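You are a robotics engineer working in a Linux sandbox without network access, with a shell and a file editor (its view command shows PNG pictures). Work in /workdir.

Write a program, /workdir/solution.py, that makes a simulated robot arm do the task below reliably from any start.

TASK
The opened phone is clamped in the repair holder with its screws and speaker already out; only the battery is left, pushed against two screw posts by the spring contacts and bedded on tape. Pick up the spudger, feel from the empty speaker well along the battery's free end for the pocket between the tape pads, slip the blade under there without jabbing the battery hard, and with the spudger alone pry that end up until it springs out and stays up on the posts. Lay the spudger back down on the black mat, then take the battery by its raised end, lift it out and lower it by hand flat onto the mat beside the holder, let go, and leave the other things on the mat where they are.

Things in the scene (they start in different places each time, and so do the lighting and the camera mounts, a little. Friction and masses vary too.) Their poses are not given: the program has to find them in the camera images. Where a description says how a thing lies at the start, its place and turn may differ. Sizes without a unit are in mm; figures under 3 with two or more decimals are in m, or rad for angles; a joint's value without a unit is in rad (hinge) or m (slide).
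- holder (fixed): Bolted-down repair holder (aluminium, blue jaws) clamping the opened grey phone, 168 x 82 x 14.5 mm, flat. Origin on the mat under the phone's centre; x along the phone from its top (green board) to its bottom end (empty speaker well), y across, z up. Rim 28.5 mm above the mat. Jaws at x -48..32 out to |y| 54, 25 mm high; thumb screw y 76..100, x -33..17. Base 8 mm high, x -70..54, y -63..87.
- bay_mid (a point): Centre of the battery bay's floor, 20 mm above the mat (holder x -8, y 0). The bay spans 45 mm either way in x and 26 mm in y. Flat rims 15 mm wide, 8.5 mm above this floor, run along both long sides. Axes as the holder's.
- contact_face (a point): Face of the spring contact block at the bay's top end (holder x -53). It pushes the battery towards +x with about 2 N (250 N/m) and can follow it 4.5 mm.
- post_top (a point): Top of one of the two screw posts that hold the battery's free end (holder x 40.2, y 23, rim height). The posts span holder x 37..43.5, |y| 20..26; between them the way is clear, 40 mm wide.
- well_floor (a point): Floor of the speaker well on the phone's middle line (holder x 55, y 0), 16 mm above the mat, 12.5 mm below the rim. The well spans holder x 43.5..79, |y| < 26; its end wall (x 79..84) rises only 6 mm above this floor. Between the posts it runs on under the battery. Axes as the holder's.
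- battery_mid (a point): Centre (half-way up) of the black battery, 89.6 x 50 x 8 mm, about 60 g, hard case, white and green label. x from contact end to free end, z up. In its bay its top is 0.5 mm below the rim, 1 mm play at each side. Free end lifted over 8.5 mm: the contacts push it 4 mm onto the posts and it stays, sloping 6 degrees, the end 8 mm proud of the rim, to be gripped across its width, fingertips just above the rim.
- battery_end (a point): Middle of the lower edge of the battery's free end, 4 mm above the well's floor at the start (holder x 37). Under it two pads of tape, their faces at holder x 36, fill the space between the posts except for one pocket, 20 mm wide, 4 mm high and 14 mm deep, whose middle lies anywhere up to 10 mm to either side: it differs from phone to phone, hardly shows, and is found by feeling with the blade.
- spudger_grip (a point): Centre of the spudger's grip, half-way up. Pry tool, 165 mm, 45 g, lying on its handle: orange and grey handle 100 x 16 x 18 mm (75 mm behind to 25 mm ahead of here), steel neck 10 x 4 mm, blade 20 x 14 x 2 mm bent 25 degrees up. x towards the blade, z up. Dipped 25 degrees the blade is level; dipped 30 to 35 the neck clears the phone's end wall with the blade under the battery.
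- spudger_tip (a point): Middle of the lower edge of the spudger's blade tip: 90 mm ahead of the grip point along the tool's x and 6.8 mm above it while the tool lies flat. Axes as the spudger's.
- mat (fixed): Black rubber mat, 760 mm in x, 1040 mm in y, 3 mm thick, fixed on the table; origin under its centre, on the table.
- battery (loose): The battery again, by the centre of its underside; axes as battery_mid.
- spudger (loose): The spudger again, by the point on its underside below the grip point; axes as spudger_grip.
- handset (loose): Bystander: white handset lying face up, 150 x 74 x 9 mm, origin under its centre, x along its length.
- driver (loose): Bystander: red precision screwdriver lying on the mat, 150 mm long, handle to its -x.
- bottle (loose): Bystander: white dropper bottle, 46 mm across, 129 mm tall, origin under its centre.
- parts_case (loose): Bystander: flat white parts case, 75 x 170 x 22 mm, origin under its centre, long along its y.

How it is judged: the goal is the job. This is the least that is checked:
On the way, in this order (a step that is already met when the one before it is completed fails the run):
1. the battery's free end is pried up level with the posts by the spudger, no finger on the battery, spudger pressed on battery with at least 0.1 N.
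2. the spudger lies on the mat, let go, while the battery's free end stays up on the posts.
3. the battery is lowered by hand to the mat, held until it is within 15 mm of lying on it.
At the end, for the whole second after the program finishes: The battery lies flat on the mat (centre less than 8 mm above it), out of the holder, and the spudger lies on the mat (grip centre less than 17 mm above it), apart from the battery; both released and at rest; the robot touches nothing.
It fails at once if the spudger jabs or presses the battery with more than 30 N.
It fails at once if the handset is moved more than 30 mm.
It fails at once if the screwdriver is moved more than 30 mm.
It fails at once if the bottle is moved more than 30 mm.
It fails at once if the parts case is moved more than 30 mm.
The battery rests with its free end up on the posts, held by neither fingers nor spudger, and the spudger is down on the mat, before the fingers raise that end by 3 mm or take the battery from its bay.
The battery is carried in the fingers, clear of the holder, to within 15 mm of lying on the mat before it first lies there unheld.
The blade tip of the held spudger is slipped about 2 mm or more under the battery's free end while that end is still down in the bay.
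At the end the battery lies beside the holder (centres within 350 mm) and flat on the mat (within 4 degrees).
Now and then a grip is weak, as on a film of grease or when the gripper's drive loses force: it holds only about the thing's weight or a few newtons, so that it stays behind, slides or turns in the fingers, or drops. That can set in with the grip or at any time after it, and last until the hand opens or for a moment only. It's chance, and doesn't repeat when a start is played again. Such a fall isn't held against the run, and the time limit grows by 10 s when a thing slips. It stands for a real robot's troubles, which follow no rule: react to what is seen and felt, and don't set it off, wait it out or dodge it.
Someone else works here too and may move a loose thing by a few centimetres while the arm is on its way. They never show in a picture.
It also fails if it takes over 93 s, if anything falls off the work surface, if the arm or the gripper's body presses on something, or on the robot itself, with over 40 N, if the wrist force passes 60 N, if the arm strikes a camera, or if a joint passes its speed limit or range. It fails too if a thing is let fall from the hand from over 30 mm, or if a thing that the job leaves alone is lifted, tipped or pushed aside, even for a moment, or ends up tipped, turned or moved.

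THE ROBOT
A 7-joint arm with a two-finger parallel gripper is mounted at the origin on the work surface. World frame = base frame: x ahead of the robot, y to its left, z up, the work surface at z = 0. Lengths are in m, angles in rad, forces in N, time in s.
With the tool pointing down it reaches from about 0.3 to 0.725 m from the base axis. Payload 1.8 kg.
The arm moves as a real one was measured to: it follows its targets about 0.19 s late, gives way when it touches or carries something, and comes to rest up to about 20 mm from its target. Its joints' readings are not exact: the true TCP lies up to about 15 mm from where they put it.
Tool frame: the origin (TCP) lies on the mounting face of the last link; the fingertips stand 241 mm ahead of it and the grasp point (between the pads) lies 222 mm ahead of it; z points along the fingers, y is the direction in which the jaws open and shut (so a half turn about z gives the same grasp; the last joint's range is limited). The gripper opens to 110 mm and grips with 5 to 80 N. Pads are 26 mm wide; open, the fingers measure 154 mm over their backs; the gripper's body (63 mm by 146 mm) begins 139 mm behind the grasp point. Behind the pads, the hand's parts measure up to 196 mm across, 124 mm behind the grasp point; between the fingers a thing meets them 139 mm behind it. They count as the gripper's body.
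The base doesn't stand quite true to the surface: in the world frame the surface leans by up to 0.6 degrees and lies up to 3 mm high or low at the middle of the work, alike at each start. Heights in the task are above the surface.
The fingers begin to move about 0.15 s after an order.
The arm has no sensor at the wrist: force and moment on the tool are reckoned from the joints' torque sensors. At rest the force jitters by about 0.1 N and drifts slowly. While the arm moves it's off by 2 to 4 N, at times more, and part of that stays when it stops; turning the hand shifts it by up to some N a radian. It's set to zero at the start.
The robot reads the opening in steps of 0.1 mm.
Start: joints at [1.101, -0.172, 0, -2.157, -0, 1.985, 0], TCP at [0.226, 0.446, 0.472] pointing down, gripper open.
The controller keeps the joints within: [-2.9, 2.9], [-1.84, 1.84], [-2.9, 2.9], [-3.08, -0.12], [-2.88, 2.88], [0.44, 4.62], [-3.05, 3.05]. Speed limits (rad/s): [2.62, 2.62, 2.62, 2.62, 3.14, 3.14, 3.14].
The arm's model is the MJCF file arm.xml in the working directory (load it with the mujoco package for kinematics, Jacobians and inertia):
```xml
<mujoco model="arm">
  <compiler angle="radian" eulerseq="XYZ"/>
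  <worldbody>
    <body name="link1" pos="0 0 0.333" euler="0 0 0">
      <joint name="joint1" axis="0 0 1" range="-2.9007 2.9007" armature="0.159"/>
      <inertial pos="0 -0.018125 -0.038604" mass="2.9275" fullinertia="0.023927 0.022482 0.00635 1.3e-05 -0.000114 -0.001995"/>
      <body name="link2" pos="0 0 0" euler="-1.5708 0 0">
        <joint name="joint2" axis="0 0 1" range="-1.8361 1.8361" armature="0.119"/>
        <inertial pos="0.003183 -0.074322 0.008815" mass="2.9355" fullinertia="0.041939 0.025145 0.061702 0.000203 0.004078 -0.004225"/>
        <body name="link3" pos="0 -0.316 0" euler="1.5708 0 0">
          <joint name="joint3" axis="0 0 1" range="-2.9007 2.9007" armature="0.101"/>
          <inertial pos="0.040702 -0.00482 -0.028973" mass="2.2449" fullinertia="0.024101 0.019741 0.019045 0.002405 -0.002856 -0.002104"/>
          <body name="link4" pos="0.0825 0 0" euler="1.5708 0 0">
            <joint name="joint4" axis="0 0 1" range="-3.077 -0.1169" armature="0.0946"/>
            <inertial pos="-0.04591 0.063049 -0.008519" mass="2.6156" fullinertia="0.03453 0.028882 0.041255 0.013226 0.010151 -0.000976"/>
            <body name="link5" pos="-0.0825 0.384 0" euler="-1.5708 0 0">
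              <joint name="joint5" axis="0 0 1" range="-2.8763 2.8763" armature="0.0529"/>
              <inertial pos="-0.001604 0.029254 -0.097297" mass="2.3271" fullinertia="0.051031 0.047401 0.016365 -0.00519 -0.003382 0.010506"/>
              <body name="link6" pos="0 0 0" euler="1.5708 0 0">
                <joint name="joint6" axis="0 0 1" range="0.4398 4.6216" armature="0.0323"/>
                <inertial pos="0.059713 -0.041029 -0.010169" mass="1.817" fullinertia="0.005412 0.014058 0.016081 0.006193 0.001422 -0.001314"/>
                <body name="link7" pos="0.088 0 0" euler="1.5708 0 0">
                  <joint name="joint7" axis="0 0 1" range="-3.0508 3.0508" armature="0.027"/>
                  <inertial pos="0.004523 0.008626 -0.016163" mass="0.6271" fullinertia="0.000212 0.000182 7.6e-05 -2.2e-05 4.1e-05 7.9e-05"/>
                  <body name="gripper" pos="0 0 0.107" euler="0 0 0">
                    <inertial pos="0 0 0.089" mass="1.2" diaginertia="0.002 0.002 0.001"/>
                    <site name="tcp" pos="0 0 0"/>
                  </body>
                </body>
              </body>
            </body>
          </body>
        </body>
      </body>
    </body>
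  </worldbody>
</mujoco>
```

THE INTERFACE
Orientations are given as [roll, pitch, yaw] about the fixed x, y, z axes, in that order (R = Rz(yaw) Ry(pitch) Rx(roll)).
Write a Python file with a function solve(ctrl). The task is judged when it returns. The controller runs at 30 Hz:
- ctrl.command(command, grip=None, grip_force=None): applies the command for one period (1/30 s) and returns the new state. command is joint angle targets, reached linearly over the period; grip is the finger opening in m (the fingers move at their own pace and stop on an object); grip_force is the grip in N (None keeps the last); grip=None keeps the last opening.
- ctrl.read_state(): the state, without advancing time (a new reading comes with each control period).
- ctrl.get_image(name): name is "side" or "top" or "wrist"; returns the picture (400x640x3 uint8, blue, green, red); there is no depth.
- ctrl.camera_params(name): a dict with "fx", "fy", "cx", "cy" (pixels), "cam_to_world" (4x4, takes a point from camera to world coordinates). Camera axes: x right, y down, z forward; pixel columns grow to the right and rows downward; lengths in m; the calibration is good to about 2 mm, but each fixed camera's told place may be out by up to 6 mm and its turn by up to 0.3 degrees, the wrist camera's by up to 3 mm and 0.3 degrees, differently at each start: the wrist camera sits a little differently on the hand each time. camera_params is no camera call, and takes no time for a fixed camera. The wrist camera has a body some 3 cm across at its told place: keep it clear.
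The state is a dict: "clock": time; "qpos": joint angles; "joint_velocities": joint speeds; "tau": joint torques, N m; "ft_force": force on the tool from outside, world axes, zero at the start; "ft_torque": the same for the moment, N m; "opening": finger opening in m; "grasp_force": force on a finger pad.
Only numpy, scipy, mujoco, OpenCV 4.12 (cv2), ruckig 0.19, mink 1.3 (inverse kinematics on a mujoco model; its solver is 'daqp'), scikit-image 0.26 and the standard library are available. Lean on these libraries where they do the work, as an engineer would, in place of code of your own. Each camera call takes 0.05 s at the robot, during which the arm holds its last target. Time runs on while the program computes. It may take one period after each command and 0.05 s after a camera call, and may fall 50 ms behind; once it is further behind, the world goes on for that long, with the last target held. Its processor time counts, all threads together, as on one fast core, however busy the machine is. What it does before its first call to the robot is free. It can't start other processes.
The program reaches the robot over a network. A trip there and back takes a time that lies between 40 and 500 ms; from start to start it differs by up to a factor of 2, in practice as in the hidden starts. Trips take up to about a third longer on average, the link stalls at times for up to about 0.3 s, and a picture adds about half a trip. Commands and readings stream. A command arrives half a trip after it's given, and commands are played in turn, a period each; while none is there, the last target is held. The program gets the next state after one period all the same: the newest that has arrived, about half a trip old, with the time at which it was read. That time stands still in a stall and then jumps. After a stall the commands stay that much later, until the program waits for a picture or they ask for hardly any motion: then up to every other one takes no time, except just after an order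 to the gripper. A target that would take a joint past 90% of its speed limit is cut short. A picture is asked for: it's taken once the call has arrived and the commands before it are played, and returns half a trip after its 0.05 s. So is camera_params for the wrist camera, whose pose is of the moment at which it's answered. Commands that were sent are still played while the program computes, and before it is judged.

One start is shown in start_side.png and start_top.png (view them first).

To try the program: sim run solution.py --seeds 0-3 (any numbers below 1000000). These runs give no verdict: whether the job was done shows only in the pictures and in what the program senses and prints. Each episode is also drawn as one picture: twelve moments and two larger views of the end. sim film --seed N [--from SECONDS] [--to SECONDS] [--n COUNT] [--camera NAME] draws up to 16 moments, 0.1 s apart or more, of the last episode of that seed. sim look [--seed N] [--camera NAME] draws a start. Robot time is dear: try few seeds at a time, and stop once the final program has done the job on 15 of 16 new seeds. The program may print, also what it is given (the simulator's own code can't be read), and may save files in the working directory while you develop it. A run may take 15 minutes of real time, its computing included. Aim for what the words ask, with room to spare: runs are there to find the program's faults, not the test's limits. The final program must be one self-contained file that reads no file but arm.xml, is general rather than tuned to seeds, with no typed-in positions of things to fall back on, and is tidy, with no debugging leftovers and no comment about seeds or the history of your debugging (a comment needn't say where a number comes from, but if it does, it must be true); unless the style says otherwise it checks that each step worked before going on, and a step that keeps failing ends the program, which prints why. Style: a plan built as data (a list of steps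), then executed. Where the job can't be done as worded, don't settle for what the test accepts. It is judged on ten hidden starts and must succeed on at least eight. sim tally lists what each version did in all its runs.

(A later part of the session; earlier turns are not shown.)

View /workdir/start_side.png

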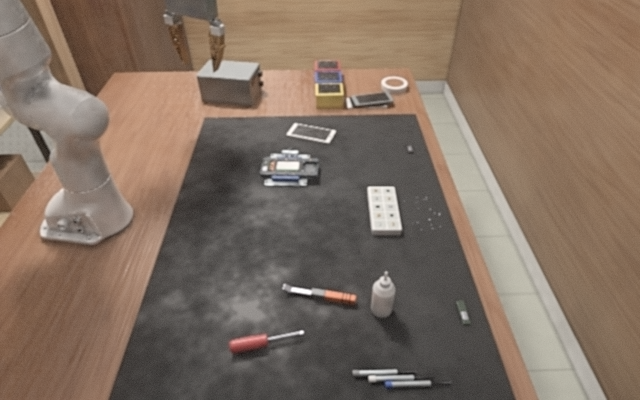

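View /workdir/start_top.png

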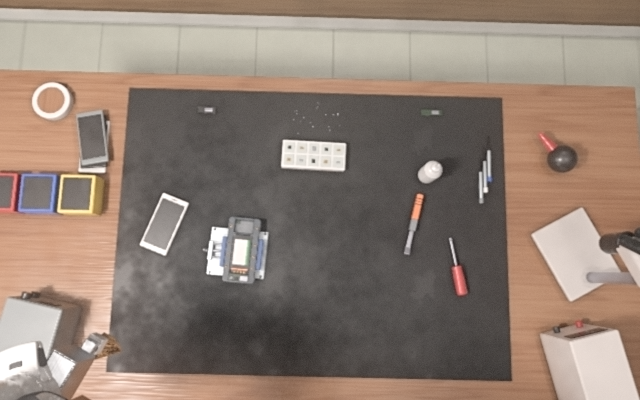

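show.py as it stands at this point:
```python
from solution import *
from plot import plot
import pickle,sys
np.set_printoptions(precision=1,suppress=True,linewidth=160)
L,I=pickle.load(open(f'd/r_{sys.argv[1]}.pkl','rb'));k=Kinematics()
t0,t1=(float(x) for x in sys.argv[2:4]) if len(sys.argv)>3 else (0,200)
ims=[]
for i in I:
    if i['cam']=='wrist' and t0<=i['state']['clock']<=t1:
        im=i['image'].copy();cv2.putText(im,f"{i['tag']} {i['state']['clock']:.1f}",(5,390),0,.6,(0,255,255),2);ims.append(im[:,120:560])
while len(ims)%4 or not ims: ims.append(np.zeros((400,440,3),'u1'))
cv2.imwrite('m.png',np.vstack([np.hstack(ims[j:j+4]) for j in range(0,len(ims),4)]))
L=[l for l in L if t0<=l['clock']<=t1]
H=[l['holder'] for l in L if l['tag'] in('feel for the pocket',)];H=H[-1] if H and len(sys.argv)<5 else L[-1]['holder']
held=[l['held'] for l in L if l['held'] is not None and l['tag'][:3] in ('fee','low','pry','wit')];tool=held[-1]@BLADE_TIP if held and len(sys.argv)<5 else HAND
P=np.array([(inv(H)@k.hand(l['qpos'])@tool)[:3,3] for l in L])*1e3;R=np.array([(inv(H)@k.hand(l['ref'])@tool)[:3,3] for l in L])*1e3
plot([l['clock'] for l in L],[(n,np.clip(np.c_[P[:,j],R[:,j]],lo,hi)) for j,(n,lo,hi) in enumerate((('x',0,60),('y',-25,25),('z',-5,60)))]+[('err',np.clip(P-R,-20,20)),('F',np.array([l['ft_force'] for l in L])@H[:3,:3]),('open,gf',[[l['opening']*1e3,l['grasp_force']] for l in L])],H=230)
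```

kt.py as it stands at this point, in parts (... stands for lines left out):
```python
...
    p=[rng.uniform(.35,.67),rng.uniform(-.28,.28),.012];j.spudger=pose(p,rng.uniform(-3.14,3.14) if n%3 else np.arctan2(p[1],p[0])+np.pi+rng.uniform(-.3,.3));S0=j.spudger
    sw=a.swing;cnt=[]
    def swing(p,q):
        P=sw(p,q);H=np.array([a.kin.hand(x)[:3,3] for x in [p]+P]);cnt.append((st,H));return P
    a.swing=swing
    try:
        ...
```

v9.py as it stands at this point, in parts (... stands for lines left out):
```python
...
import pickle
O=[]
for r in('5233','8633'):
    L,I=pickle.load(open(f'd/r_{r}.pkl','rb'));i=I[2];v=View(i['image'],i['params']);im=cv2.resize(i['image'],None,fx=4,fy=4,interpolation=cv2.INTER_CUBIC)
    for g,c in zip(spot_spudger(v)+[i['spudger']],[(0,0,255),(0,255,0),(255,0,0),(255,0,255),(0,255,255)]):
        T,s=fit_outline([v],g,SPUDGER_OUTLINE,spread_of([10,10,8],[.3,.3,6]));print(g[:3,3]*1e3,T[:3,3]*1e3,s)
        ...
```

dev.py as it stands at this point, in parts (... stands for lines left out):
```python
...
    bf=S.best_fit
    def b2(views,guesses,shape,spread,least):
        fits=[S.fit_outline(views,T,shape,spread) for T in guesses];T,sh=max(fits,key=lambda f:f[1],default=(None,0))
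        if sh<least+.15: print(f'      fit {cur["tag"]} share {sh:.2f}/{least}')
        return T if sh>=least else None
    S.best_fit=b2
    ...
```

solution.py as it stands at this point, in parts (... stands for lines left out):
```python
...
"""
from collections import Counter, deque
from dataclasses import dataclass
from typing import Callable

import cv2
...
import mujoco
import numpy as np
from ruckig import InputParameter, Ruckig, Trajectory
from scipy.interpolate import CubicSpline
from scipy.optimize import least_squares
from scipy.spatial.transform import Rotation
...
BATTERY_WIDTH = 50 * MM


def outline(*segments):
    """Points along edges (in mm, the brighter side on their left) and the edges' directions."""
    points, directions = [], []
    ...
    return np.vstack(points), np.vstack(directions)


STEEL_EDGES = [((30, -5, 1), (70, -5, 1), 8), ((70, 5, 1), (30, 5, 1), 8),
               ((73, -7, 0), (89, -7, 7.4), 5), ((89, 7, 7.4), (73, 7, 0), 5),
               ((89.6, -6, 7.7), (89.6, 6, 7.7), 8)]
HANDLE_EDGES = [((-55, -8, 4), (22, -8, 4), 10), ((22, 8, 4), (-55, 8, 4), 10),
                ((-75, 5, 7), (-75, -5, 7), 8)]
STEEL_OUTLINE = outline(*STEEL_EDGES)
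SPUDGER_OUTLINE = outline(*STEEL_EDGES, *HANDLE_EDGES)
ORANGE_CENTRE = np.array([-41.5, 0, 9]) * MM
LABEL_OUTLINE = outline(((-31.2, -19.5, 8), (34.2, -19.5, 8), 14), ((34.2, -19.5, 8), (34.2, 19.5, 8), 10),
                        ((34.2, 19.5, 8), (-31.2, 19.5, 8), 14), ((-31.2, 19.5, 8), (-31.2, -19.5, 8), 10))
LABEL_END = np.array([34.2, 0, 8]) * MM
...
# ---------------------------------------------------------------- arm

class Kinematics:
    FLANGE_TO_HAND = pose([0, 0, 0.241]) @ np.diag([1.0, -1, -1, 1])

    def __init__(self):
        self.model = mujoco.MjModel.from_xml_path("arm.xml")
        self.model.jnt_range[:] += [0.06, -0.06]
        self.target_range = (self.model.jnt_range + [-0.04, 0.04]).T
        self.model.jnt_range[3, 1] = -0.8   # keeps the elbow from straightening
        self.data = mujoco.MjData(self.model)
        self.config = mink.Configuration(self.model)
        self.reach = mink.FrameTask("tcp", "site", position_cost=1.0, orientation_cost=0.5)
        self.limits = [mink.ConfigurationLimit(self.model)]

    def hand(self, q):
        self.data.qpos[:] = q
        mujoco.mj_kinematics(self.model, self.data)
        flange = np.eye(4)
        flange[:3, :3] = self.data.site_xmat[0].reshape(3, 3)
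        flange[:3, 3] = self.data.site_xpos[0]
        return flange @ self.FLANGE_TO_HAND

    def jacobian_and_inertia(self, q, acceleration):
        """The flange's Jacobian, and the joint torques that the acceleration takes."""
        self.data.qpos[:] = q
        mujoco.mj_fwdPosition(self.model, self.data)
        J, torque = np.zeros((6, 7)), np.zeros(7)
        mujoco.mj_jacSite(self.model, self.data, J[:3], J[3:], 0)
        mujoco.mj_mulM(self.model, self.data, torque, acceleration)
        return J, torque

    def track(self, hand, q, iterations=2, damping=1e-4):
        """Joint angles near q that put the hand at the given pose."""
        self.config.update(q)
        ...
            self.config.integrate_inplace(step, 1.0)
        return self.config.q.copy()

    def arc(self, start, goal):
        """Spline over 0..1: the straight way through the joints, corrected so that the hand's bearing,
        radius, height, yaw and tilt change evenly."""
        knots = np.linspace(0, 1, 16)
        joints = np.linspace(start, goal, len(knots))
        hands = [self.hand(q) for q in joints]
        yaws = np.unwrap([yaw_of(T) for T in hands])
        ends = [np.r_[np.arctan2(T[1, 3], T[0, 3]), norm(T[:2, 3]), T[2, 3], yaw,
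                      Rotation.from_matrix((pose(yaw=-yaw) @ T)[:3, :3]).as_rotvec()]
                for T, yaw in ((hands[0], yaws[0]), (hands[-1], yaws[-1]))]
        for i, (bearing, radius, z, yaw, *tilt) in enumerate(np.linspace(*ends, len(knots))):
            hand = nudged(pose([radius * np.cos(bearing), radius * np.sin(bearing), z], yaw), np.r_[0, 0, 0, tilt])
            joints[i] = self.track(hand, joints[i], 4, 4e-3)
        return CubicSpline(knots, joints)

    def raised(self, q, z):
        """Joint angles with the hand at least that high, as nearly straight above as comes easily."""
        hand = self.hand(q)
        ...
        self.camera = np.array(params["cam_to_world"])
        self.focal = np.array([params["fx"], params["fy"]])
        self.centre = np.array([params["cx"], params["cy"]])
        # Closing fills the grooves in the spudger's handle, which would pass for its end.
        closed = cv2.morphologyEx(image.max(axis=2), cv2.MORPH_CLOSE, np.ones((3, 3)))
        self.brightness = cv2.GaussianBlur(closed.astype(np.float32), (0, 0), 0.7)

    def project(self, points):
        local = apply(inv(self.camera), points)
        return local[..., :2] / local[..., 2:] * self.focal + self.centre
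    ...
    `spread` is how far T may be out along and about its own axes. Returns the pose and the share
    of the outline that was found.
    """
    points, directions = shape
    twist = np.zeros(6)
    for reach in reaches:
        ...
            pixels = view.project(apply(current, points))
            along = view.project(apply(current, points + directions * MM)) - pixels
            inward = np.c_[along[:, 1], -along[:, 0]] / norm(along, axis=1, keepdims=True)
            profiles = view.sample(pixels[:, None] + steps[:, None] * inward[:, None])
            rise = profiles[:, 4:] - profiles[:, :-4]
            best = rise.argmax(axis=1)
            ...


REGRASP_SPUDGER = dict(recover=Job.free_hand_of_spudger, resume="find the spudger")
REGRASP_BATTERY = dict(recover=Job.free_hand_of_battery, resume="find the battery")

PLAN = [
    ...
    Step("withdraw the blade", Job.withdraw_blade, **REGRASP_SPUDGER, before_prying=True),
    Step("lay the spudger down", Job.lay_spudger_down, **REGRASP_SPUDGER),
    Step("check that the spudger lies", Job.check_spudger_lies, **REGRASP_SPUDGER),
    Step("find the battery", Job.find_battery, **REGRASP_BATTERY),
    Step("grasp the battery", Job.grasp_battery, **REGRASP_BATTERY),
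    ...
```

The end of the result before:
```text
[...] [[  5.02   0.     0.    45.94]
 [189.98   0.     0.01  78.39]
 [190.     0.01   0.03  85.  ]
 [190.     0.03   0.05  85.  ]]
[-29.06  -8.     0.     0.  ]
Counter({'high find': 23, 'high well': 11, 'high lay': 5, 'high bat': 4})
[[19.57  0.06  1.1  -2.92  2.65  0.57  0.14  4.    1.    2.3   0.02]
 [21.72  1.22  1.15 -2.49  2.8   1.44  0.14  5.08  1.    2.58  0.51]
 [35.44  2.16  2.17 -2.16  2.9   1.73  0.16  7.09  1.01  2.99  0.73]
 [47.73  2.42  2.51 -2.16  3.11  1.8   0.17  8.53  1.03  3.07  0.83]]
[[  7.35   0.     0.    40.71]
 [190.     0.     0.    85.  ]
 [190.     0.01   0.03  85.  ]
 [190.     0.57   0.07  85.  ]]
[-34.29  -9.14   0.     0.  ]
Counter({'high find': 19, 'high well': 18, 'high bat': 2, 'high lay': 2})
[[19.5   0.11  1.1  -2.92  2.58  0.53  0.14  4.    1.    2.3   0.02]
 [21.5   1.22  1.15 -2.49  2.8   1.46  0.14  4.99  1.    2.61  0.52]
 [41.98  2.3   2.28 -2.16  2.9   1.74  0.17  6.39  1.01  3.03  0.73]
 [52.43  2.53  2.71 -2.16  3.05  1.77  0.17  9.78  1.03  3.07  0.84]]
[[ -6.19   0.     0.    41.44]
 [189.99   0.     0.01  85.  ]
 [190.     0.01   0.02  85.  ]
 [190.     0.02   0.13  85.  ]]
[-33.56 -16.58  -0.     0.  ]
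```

```bash
cd /workdir; python - <<'E'
exec(open('ed.py').read())
between("    def arc(self","    def raised(",'''    def arc(self, start, goal):
        """Spline over 0..1: the straight way through the joints, corrected so that the hand's bearing,
        radius and height change evenly and it tilts no more than it has to."""
        knots = np.linspace(0, 1, 16)
        joints = np.linspace(start, goal, len(knots))
        ends = [np.r_[np.arctan2(T[1, 3], T[0, 3]), norm(T[:2, 3]), T[2, 3],
                      Rotation.from_matrix((pose(yaw=-yaw_of(T)) @ T)[:3, :3]).as_rotvec()]
                for T in (self.hand(start), self.hand(goal))]
        for i, (bearing, radius, z, *tilt) in enumerate(np.linspace(*ends, len(knots))):
            level = pose([radius * np.cos(bearing), radius * np.sin(bearing), z], yaw_of(self.hand(joints[i])))
            joints[i] = self.track(nudged(level, np.r_[0, 0, 0, tilt]), joints[i], 6, 2e-2, self.loosely)
        return PchipInterpolator(knots, joints)

''')
rep("import CubicSpline","import PchipInterpolator")
rep('''        self.model = mujoco.MjModel.from_xml_path("arm.xml")
''','''        spec = mujoco.MjSpec.from_file("arm.xml")
        spec.body("gripper").add_site(name="hand", pos=[0, 0, 0.241], quat=[0, 1, 0, 0])
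        self.model = spec.compile()
''')
rep('''    FLANGE_TO_HAND = pose([0, 0, 0.241]) @ np.diag([1.0, -1, -1, 1])

''','''    """The arm's model, with a site added for the hand frame."""

''')
rep('''        self.reach = mink.FrameTask("tcp", "site", position_cost=1.0, orientation_cost=0.5)
''','''        self.exactly = mink.FrameTask("hand", "site", position_cost=1.0, orientation_cost=0.5)
        self.loosely = mink.FrameTask("hand", "site", position_cost=1.0, orientation_cost=[0.2, 0.2, 0.02])
''')
between("        flange = np.eye(4)","    def jacobian_and",'''        site, T = self.data.site("hand"), np.eye(4)
        T[:3, :3], T[:3, 3] = site.xmat.reshape(3, 3), site.xpos
        return T

''')
rep("J[:3], J[3:], 0)",'J[:3], J[3:], self.model.site("tcp").id)')
between("    def track(self","    def arc(",'''    def track(self, hand, q, iterations=2, damping=1e-4, task=None):
        """Joint angles near q that put the hand at the given pose."""
        task = task or self.exactly
        task.set_target(mink.SE3.from_matrix(hand))
        self.config.update(q)
        for _ in range(iterations):
            step = mink.solve_ik(self.config, [task], 1.0, "daqp", damping=damping, limits=self.limits)
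            self.config.integrate_inplace(step, 1.0)
        return self.config.q.copy()

''')
save()
s=open('kt.py').read()
s=s.replace("H=np.array([a.kin.hand(x)[:3,3] for x in [p]+P])","H=np.array([min(apply(a.kin.hand(x),[[.082,0,.015],[-.083,0,0],[0,0,0]]),key=lambda v:v[2]) for x in [p]+P])")
open('kt.py','w').write(s)
E
for s in 1 2 3 4; do OMP_NUM_THREADS=1 python kt.py $s 200 > k$s.txt & done; wait; cat k?.txt
```

```text
Counter({'high find': 25, 'high well': 18, 'high lay': 6, 'high bat': 1})
[[19.47  0.06  1.1  -2.87  2.6   0.56  0.14  4.    1.    2.3   0.01]
 [21.25  1.23  1.12 -2.5   2.79  1.48  0.14  5.09  1.    2.53  0.54]
 [32.04  2.02  2.12 -2.16  2.91  1.7   0.17  7.14  1.    2.88  0.73]
 [36.9   2.21  2.32 -2.16  3.09  1.76  0.17  9.99  1.04  2.91  0.81]]
[[110.67   0.     0.54  28.49]
 [189.97   0.01  83.05  84.99]
 [190.    83.05  83.1   85.  ]
 [190.    83.08  83.11  85.  ]]
[-44.51 -27.    -2.78   0.  ]
Counter({'high find': 18, 'high well': 17, 'high lay': 7, 'high bat': 1})
[[19.6   0.08  1.1  -2.85  2.65  0.47  0.14  4.    1.    2.3   0.02]
 [21.23  0.94  1.1  -2.49  2.8   1.37  0.14  5.06  1.    2.49  0.51]
 [29.61  1.99  2.15 -2.16  2.92  1.72  0.16  6.73  1.    2.88  0.73]
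 [34.73  2.19  2.33 -2.16  3.03  1.81  0.17  9.73  1.03  2.89  0.82]]
[[122.78   0.     0.53  40.72]
 [161.99   0.04  83.    61.  ]
 [190.    83.05  83.1   85.  ]
 [190.    83.08  83.12  85.  ]]
[-32.28 -20.53  -3.09   0.  ]
Counter({'high find': 24, 'high well': 14, 'high lay': 7, 'high bat': 4})
[[19.57  0.06  1.1  -2.92  2.65  0.57  0.14  4.    1.    2.3   0.02]
 [21.37  1.22  1.14 -2.49  2.8   1.44  0.14  5.14  1.    2.55  0.52]
 [28.75  2.04  2.17 -2.16  2.9   1.73  0.16  7.36  1.    2.88  0.73]
 [34.1   2.19  2.46 -2.16  3.1   1.8   0.17  8.58  1.03  2.89  0.83]]
[[128.27   0.     0.37  42.91]
 [189.98   0.02  83.04  85.  ]
 [190.    83.05  83.1   85.  ]
 [190.    83.08  83.11  85.  ]]
[-30.09 -15.4   -2.42   0.  ]
Counter({'high well': 20, 'high find': 19, 'high lay': 3, 'high bat': 2})
[[19.6   0.09  1.1  -2.92  2.58  0.53  0.14  4.    1.    2.3   0.02]
 [21.28  1.22  1.16 -2.49  2.79  1.46  0.14  5.06  1.    2.53  0.51]
 [30.48  2.02  2.15 -2.16  2.91  1.74  0.17  7.19  1.01  2.88  0.73]
 [36.83  2.17  2.43 -2.16  3.05  1.77  0.17 10.46  1.03  2.98  0.84]]
[[111.32   0.     0.46  28.07]
 [161.98  42.09  83.01  61.  ]
 [190.    83.05  83.09  85.  ]
 [190.    83.08  83.1   85.  ]]
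[-44.93 -25.16  -4.13   0.  ]
```

```bash
cd /workdir; cat > f.sh <<'E'
grep -v -e 'survey' -e 'check that.* open' -e 'find the.* open' -e 'withdraw.* open' -e 'lift the.* open' -e drawn -e 'feel for.* open' -e 'lay the.* open' | sed 's/(forces smoothed.*limit)//'
E
sim run dev.py --seeds 26-31 | bash f.sh
```

```text
seed 26: ran (86.53 s, 0.48 s of it while the program computed)
  peaks : {'wrist_N': 6.32, 'joint_speed': 0.65}
  printed:
      7.3 grasp the spudger open 13.2 gf 80 tip [ -57.5 -371.1   17.3] held [-8.   0.   8.2]
     16.4 lower the blade into the well open 13.2 gf 80 tip [42.4  7.8 15.8] held [-8.  -0.2  9.5]
          probe [33.7  7.7 18.2]
          probe [33.2  3.6 18. ]
          probe [26.1  0.1 16. ]
          probe [22.5  0.1 16.1]
     23.7 pry the battery's end up open 13.2 gf 80 tip [23.9  0.5 27.4] held [-8.  -0.2  9.5]
     40.3 grasp the battery open 47.1 gf 30 tip [85.6  0.  40.1] held [-30.6  -0.2  -7. ]
          fit lift the battery share 0.79/0.7
    46.5 s, check that the battery lies: the battery does not lie flat on the mat
     54.6 grasp the battery open 47.4 gf 30 tip [ 119.2 -162.4    4.4] held [-31.   -0.8  -3.7]
    56.2 s, lift the battery: the battery did not come up level with the hand
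     66.7 grasp the battery open 47.4 gf 30 tip [ 119.9 -165.1    6.4] held [-30.9  -0.5  -1.9]
          fit lift the battery share 0.84/0.7
    68.2 s, lift the battery: the battery did not come up level with the hand
     79.0 grasp the battery open 47.4 gf 30 tip [ 120.1 -167.7    5.2] held [-30.8  -0.2  -1.7]
          fit lift the battery share 0.78/0.7
    Done: the battery and the spudger lie on the mat.
    d/r_9187.pkl
seed 27: ran (78.81 s, 0.46 s of it while the program computed)
  peaks : {'wrist_N': 11.19, 'joint_speed': 0.66}; upsets: ['spudger was moved 32 mm at 1.0 s']
  printed:
      6.9 grasp the spudger open 15.9 gf 1 
    6.9 s, grasp the spudger: the fingers have no firm grip
     13.3 grasp the spudger open 10.9 gf 80 tip [-74.1 272.4  17.3] held [-8.   0.   8.2]
     21.8 lower the blade into the well open 10.9 gf 80 tip [43.8  7.8 15.4] held [-9.4 -2.7  8.7]
          probe [34.2  7.5 19.1]
          probe [33.8  3.5 18.9]
          probe [26.  -0.4 15.3]
          probe [22.2 -0.5 15.3]
     28.9 pry the battery's end up open 10.9 gf 80 tip [25.  -0.4 27.9] held [-9.4 -2.7  8.7]
     44.5 grasp the battery open 44.9 gf 30 tip [85.6  0.  40.1] held [-31.2  -4.1  -8.6]
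    45.8 s, lift the battery: the battery did not come up level with the hand
     55.3 grasp the battery open 0.5 gf 1 
    55.3 s, grasp the battery: the fingers have no firm grip
     62.9 grasp the battery open 0.5 gf 1 
    62.9 s, grasp the battery: the fingers have no firm grip
     70.6 grasp the battery open 45.3 gf 30 tip [85.6 -0.7 19.3] held [-32.1  -5.3 -15.3]
    Done: the battery and the spudger lie on the mat.
    d/r_5468.pkl
seed 28: ran (66.49 s, 0.54 s of it while the program computed)
  peaks : {'wrist_N': 17.56, 'joint_speed': 0.67}
  printed:
      7.1 grasp the spudger open 13.1 gf 80 tip [ 106.4 -217.5   20.2] held [-8.   0.   8.2]
     16.5 lower the blade into the well open 13.1 gf 80 tip [45.1  8.2 15.8] held [-8.5 -0.3  3.3]
          probe [26.3  8.2 15.9]
          probe [22.5  8.4 15.8]
     20.4 pry the battery's end up open 13.1 gf 80 tip [24.5  7.9 27.7] held [-8.5 -0.3  3.3]
     35.7 grasp the battery open 47.0 gf 30 tip [85.6  0.  40.1] held [-31.1   0.5  -8.2]
    37.1 s, lift the battery: the battery did not come up level with the hand
     46.8 grasp the battery open 0.5 gf 1 
    46.8 s, grasp the battery: the fingers have no firm grip
     54.9 grasp the battery open 0.5 gf 1 
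    54.9 s, grasp the battery: the fingers have no firm grip
     62.8 grasp the battery open 0.5 gf 1 
    62.8 s, grasp the battery: the fingers have no firm grip
    Giving up at 'grasp the battery': it failed 3 times
    d/r_8798.pkl
seed 29: ran (78.54 s, 0.45 s of it while the program computed)
  peaks : {'wrist_N': 5.3, 'joint_speed': 0.67}
  printed:
      7.5 grasp the spudger open 13.2 gf 80 tip [  73.  -446.1   18.3] held [-8.   0.   8.2]
     15.8 lower the blade into the well open 13.2 gf 80 tip [44.   8.1 15.8] held [-7.3 -1.4  5.4]
          probe [33.7  8.2 17.7]
          probe [33.5  4.4 17.7]
          probe [25.7  0.7 16. ]
          probe [22.3  0.7 16.1]
     23.2 pry the battery's end up open 13.2 gf 80 tip [24.5  0.4 28.2] held [-7.3 -1.4  5.4]
          fit lay the spudger down share 0.94/0.8
     39.8 grasp the battery open 47.7 gf 9 
    39.8 s, grasp the battery: the fingers have no firm grip
     48.1 grasp the battery open 45.2 gf 30 tip [85.3 -0.3 39.3] held [-30.7  -1.3  -5.4]
    49.5 s, lift the battery: the battery did not come up level with the hand
     59.7 grasp the battery open 45.2 gf 30 tip [86.  -0.3 39.9] held [-30.7  -1.2  -5.2]
    61.6 s, lift the battery: the battery did not come up level with the hand
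     72.0 grasp the battery open 45.2 gf 30 tip [86.7 -0.3 40.1] held [-30.8  -1.2  -5.2]
    73.3 s, lift the battery: the battery did not come up level with the hand
          fit lift the battery share 0.68/0.6
    Giving up at 'lift the battery': it failed 3 times
    d/r_5532.pkl
seed 30: ran (73.92 s, 0.61 s of it while the program computed)
  peaks : {'wrist_N': 8.37, 'joint_speed': 0.66}
  printed:
      6.9 grasp the spudger open 13.1 gf 80 tip [ 265.7 -259.7   20.6] held [-8.   0.   8.2]
     12.6 lower the blade into the well open 14.3 gf 15 tip [-6.1 -0.3 68.4] held [-7.3 -0.9  8.2]
    12.6 s, lower the blade into the well: the grip on the spudger has failed
     26.0 grasp the spudger open 10.8 gf 80 tip [124.   -9.   19.6] held [-8.   0.   8.2]
     36.4 lower the blade into the well open 10.8 gf 80 tip [49.7 10.1 10.4] held [-7.  -1.3 -0. ]
          probe [33.6  7.8 17.7]
          probe [33.   4.  18.5]
          probe [33.1  0.1 17.8]
          probe [24.6 -4.  13.9]
          probe [20.8 -4.  15.1]
     46.0 pry the battery's end up open 10.8 gf 80 tip [24.6 -4.2 27.6] held [-7.  -1.3 -0. ]
     65.5 grasp the battery open 44.9 gf 30 tip [85.6 -0.  40.1] held [-30.8  -0.5  -7.8]
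    Done: the battery and the spudger lie on the mat.
    d/r_6868.pkl
seed 31: ran (60.28 s, 0.44 s of it while the program computed)
  peaks : {'wrist_N': 6.11, 'joint_speed': 0.66}; upsets: ['spudger was moved 18 mm at 1.0 s']
  printed:
      6.9 grasp the spudger open 13.2 gf 80 tip [-154.3  444.8   17.9] held [-8.   0.   8.2]
     16.1 lower the blade into the well open 13.2 gf 80 tip [44.5  8.4 15.8] held [-7.  -3.3  4.8]
          probe [25.9  7.7 15.8]
          probe [22.3  7.7 15.8]
     19.8 pry the battery's end up open 13.2 gf 80 tip [24.3  7.5 27.7] held [-7.  -3.3  4.8]
     35.5 grasp the battery open 47.2 gf 30 tip [85.6  0.  40.1] held [-30.8  -4.8  -6.8]
          fit lift the battery share 0.83/0.7
          fit check that the battery lies share 0.89/0.75
    42.1 s, check that the battery lies: the battery does not lie flat on the mat
          fit check that the battery lies share 0.00/0.6
          fit check that the battery lies share 0.00/0.6
          fit check that the battery lies share 0.00/0.6
     52.8 grasp the battery open 47.5 gf 30 tip [  53.6 -163.9   -2.3] held [31.1 -3.2 -3.8]
    Done: the battery and the spudger lie on the mat.
    d/r_5238.pkl
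6 run
```

```bash
cd /workdir; python show.py 8798 30 52 h; cp m.png m0.png; python show.py 5238 34 50 h
```

View /workdir/m0.png

View /workdir/m.png

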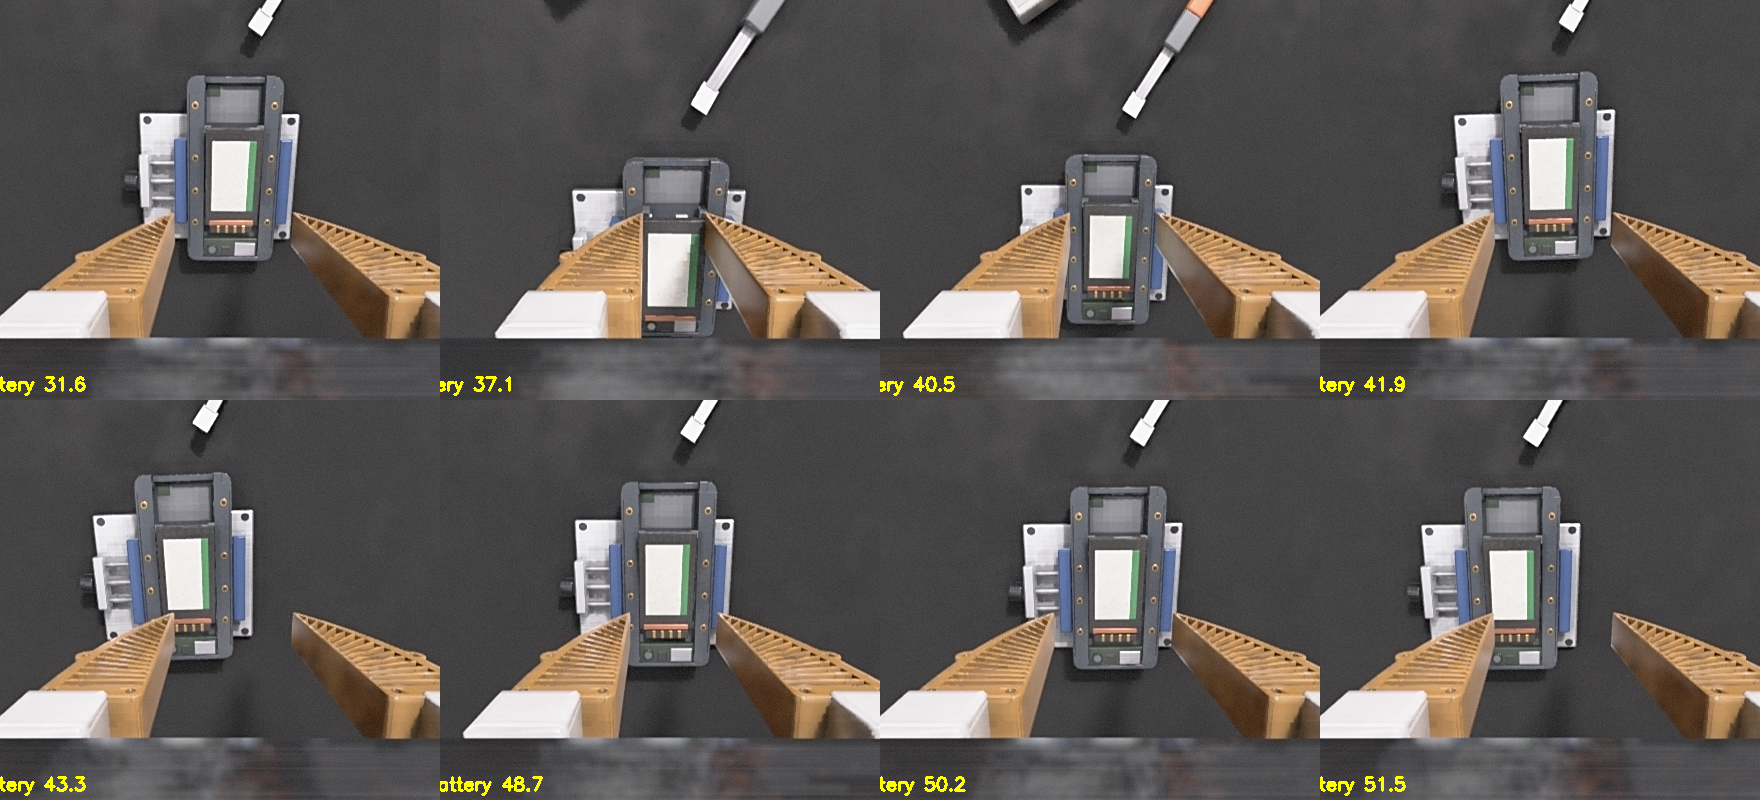

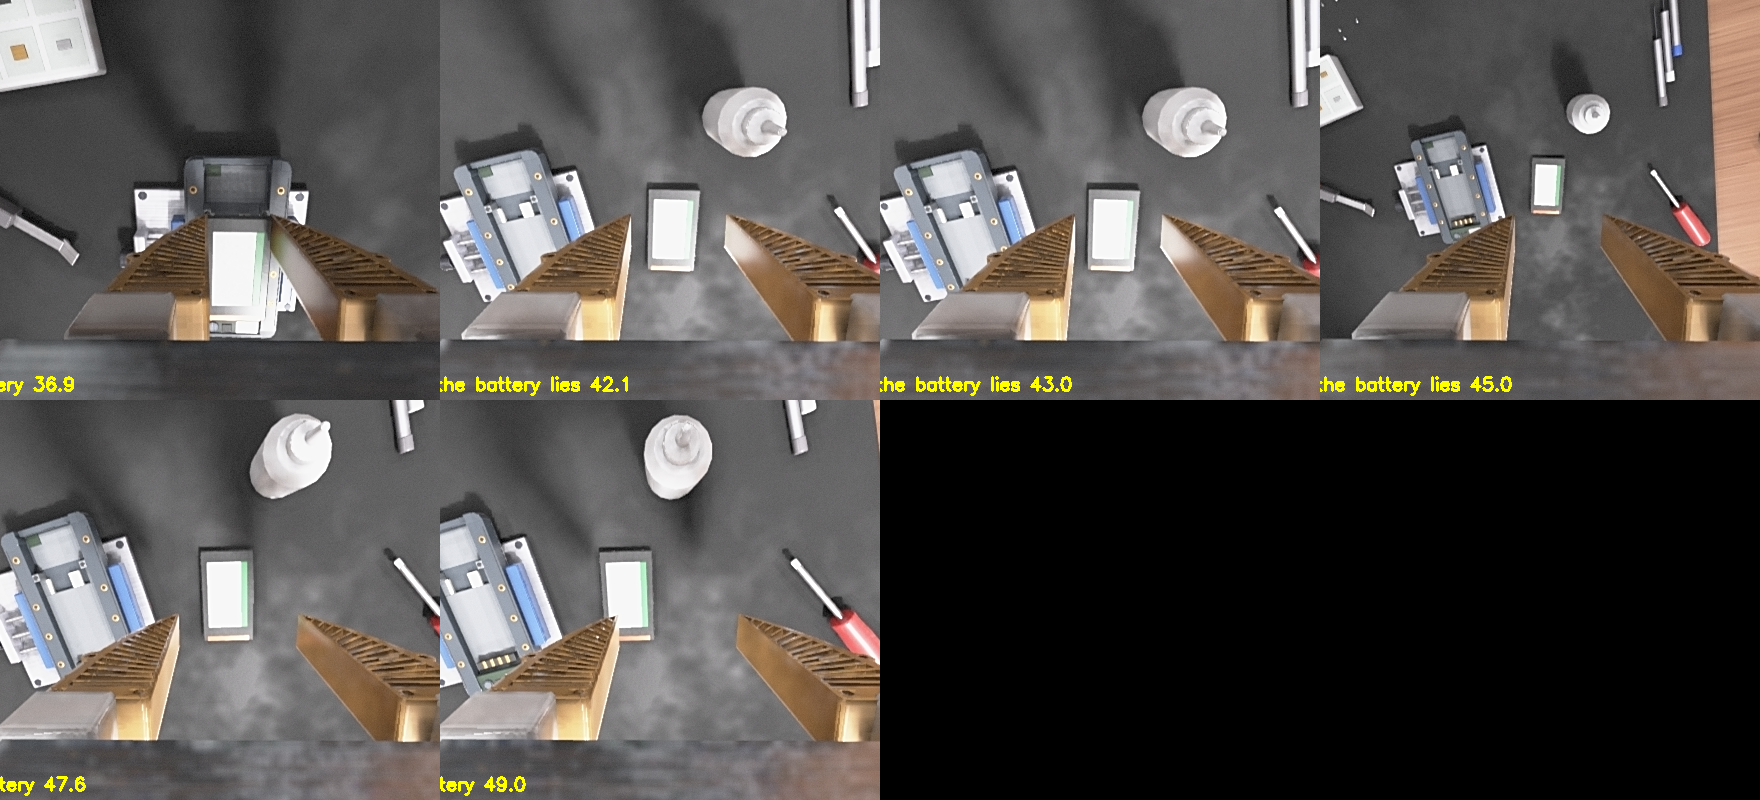

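```bash
cd /workdir; cat > v10.py <<'E'
from solution import *
import pickle
np.set_printoptions(precision=1,suppress=True,linewidth=160)
k=Kinematics();O=[]
for r in('9187','5468','8798','5532','6868','5238'):
    L,I=pickle.load(open(f'd/r_{r}.pkl','rb'))
    for n,i in enumerate(I):
        if i['cam']!='wrist':continue
        v=View(i['image'],i['params']);vs=[v];H=i['holder']
        if i['tag']=='lift the battery' and i['held'] is not None: g=[k.hand(i['state']['qpos'])@i['held']];sp=spread_of([3,3,3],[3,10,2])
        elif i['tag']=='check that the battery lies' and I[n-1]['tag']!=i['tag']: g=spot_battery(v,.005)+[i['battery']];sp=spread_of([10,10,8],[2,2,6])
        elif i['tag']=='find the battery' and i['battery'] is not None and I[n-1]['tag']!=i['tag']:
            vs.append(View(I[n+1]['image'],I[n+1]['params']));g=[T for z in(0,.015,.03) for T in spot_battery(v,.005+z)[:1]];sp=spread_of([10,10,15],[15,15,8])
        else: continue
        T,sh=max([fit_outline(vs,x,LABEL_OUTLINE,sp) for x in g],key=lambda f:f[1]);D=inv(H)@T
        print(r,i['tag'][:5],round(i['state']['clock']),f'share {sh:.2f}',D[:3,3]*1e3,'z',round(T[2,3]*1e3,1),'dip',np.degrees(dip_of(T)).round(1),'roll',np.degrees(T[2,1]).round(1),len(g))
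        im=cv2.resize(i['image'],None,fx=2,fy=2,interpolation=cv2.INTER_CUBIC);P=v.project(apply(T,LABEL_OUTLINE[0]))
        for p in P:cv2.circle(im,tuple(int(x*2+1) for x in p),1,(0,0,255),-1)
        c=(P.mean(0)*2).astype(int);O.append(cv2.getRectSubPix(im,(180,240),tuple(map(float,c))))
while len(O)%8:O.append(O[0]*0)
cv2.imwrite('m.png',np.vstack([np.hstack(O[j:j+8]) for j in range(0,len(O),8)]))
E
python v10.py; cp m.png m0.png; python - <<'E'
exec(open('ed.py').read())
between("def outline(","STEEL_EDGES =",'''def outline(channel, *segments):
    """Points along edges (in mm, the brighter side on their left), the edges' directions, and the
    name of the View's channel that shows them."""
    points, directions = [], []
    for start, end, count in segments:
        line = np.linspace(start, end, count + 2)[1:-1] * MM
        points.append(line)
        directions.append(np.tile((line[1] - line[0]) / norm(line[1] - line[0]), (count, 1)))
    return np.vstack(points), np.vstack(directions), channel


''')
rep("outline(*STEEL_EDGES)",'outline("brightness", *STEEL_EDGES)')
rep("outline(*STEEL_EDGES, *HANDLE",'outline("brightness", *STEEL_EDGES, *HANDLE')
rep("LABEL_OUTLINE = outline(((",'LABEL_OUTLINE = outline("white_or_green",\n                        ((')
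between("        # Closing fills","    def project(",'''
    @cached_property
    def brightness(self):
        # Closing fills the grooves in the spudger's handle, which would pass for its end.
        closed = cv2.morphologyEx(self.image.max(axis=2), cv2.MORPH_CLOSE, np.ones((3, 3)))
        return cv2.GaussianBlur(closed.astype(np.float32), (0, 0), 0.7)

    @cached_property
    def white_or_green(self):
        """Shows the label as one bright patch, stripe included, and dims the copper next to it."""
        blue, green, red = self.channels()
        return cv2.GaussianBlur(np.clip(green + 1.2 * (green - np.maximum(red, blue)), 0, 215), (0, 0), 0.7)

''')
rep("from typing","from functools import cached_property\nfrom typing")
rep("points, directions = shape","points, directions, channel = shape")
rep("steps[:, None] * inward[:, None])","steps[:, None] * inward[:, None], getattr(view, channel))")
save()
E
echo; python v10.py
```

View /workdir/m.png

```text
9187 lift  42 share 0.79 [10.6  3.9 61.2] z 65.5 dip -8.4 roll -2.9 1
9187 check 47 share 0.94 [  46.1 -145.7   31.4] z 36.8 dip -13.7 roll -2.0 2
9187 find  49 share 0.99 [  31.8 -140.7   -0.9] z 4.2 dip -0.4 roll -0.9 3
9187 lift  56 share 0.86 [  23.1 -134.9   18.5] z 23.4 dip 14.4 roll 14.0 1
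9187 find  61 share 1.00 [  32.8 -142.1    0.8] z 5.8 dip -0.6 roll -0.9 3
9187 lift  68 share 0.84 [  23.9 -136.2   17.6] z 22.5 dip 14.1 roll 14.7 1
9187 find  73 share 1.00 [  33.3 -143.5    0.9] z 6.0 dip 0.3 roll -0.3 3
9187 lift  81 share 0.78 [  29.  -136.9   26.1] z 31.1 dip 9.3 roll 20.5 1
9187 check 85 share 1.00 [  29.5 -141.9   -1.5] z 3.5 dip -0.6 roll 0.1 2
5468 lift  46 share 0.97 [-21.8   1.3  13.2] z 16.6 dip 16.1 roll 11.6 1
5468 find  51 share 0.87 [-5.6 -0.4 18.6] z 22.3 dip 3.2 roll -28.0 3
5468 find  58 share 0.81 [-5.1  7.3 18.5] z 22.1 dip 2.8 roll 26.9 3
5468 find  66 share 0.83 [-4.6 -1.  17.3] z 21.0 dip 1.9 roll -28.1 3
5468 lift  72 share 0.97 [-14.7  -1.   15.4] z 18.9 dip 7.1 roll 11.0 1
5468 check 77 share 0.98 [-167.6   -1.5  -11.9] z -11.4 dip 9.4 roll 21.3 2
8798 lift  37 share 0.97 [-22.    1.7  13.6] z 14.5 dip 17.5 roll 10.8 1
8798 find  42 share 0.85 [-4.8 -0.8 19. ] z 20.5 dip 2.7 roll -28.0 3
8798 find  50 share 0.83 [-4.8  6.5 17.5] z 19.0 dip 2.9 roll 26.3 3
8798 find  58 share 0.81 [-4.3 -1.8 18. ] z 19.5 dip 2.6 roll -28.6 3
5532 find  43 share 1.00 [-3.7 -0.2 24.3] z 28.3 dip -6.8 roll 0.1 3
5532 lift  49 share 0.99 [-20.9   1.   14.4] z 17.8 dip 15.8 roll 10.9 1
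5532 find  54 share 1.00 [-2.9 -0.2 24.5] z 28.4 dip -7.1 roll -0.4 3
5532 lift  62 share 0.99 [-20.2   1.1  13.9] z 17.4 dip 15.6 roll 10.7 1
5532 find  67 share 1.00 [-2.3 -0.3 24.5] z 28.4 dip -7.1 roll -0.4 3
5532 lift  73 share 0.99 [-19.    1.2  15.4] z 18.9 dip 15.7 roll 11.4 1
6868 lift  67 share 1.00 [-1.6 -0.  42.8] z 43.3 dip -1.4 roll -0.4 1
6868 check 72 share 1.00 [  -8.8 -139.9    3.1] z 2.4 dip -1.9 roll 0.4 2
5238 lift  37 share 0.83 [-3.2 -0.5 40.2] z 44.7 dip 0.9 roll 0.5 1
5238 check 42 share 0.89 [  -7.7 -143.8   59.7] z 66.5 dip 12.2 roll 3.6 1
5238 find  48 share 0.97 [ -34.  -141.9   -2.6] z 3.6 dip 2.6 roll -0.8 3
5238 lift  54 share 0.94 [ -28.8 -136.8   36.9] z 43.1 dip 3.2 roll 24.6 1
5238 check 59 share 1.00 [ -32.4 -144.1    0.4] z 6.7 dip 0.3 roll 0.2 2

9187 lift  42 share 0.73 [15.4  4.1 63.1] z 67.5 dip 4.1 roll -0.7 1
9187 check 47 share 0.77 [  31.4 -142.2    0.6] z 5.6 dip -1.1 roll -0.0 2
9187 find  49 share 0.99 [  32.1 -140.9    0.5] z 5.5 dip -0.6 roll -1.2 3
9187 lift  56 share 0.70 [  33.7 -140.2   41. ] z 46.1 dip -2.2 roll 0.7 1
9187 find  61 share 1.00 [  33.  -142.2    2.2] z 7.3 dip -0.2 roll -1.0 3
9187 lift  68 share 0.75 [  33.7 -141.8   38.5] z 43.5 dip -1.3 roll 1.3 1
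9187 find  73 share 0.99 [  33.4 -143.6    2.5] z 7.6 dip 0.4 roll -0.7 3
9187 lift  81 share 0.68 [  32.2 -141.1   44. ] z 49.0 dip 17.3 roll -2.5 1
9187 check 85 share 1.00 [  30.2 -142.     0.4] z 5.5 dip -0.9 roll -0.2 2
5468 lift  46 share 1.00 [-4.7 -1.  39.1] z 42.8 dip -0.1 roll -0.3 1
5468 find  51 share 1.00 [-4.1 -0.5 23.7] z 27.4 dip -5.8 roll -1.9 3
5468 find  58 share 0.99 [-3.1  0.9 23.8] z 27.5 dip -6.1 roll -2.1 3
5468 find  66 share 0.99 [-2.8 -1.  23.5] z 27.2 dip -5.9 roll -1.5 3
5468 lift  72 share 1.00 [-2.6 -2.9 42.3] z 46.1 dip -8.6 roll -1.7 1
5468 check 77 share 1.00 [-163.3   -6.4    0.4] z 1.1 dip -0.5 roll -0.4 2
8798 lift  37 share 1.00 [-3.1  0.  41.1] z 42.7 dip -0.2 roll -0.8 1
8798 find  42 share 1.00 [-3.2 -0.6 24.2] z 25.7 dip -6.3 roll -0.1 3
8798 find  50 share 1.00 [-2.6  0.6 24. ] z 25.5 dip -6.7 roll -0.2 3
8798 find  58 share 1.00 [-2.  -1.4 24.9] z 26.5 dip -7.2 roll -0.8 3
5532 find  43 share 1.00 [-3.3 -0.4 26. ] z 29.9 dip -7.2 roll -0.7 3
5532 lift  49 share 1.00 [-2.2 -0.4 42.5] z 46.4 dip -1.1 roll 0.9 1
5532 find  54 share 1.00 [-2.6 -0.4 26.2] z 30.1 dip -7.3 roll -0.9 3
5532 lift  62 share 1.00 [-1.3 -0.3 42. ] z 46.0 dip -1.1 roll 0.6 1
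5532 find  67 share 1.00 [-1.9 -0.5 26.2] z 30.2 dip -7.4 roll -0.8 3
5532 lift  73 share 1.00 [-0.6 -0.3 42.8] z 46.8 dip -0.8 roll 0.9 1
6868 lift  67 share 1.00 [-1.   0.1 43.9] z 44.4 dip -1.6 roll -0.6 1
6868 check 72 share 0.99 [   8.5 -139.    37.2] z 37.0 dip -14.0 roll -1.1 2
5238 lift  37 share 0.75 [ 9.4 -0.8 60.2] z 65.0 dip -6.8 roll -3.5 1
5238 check 42 share 0.99 [  -6.4 -144.    61.9] z 68.8 dip 9.3 roll 0.5 1
5238 find  48 share 0.90 [ -22.1 -145.5   35. ] z 41.5 dip 6.7 roll -1.8 3
5238 lift  54 share 1.00 [ -29.4 -142.3   39. ] z 45.3 dip -1.8 roll -0.2 1
5238 check 59 share 1.00 [ -32.2 -144.2    2.6] z 8.9 dip -0.1 roll -0.7 2
```

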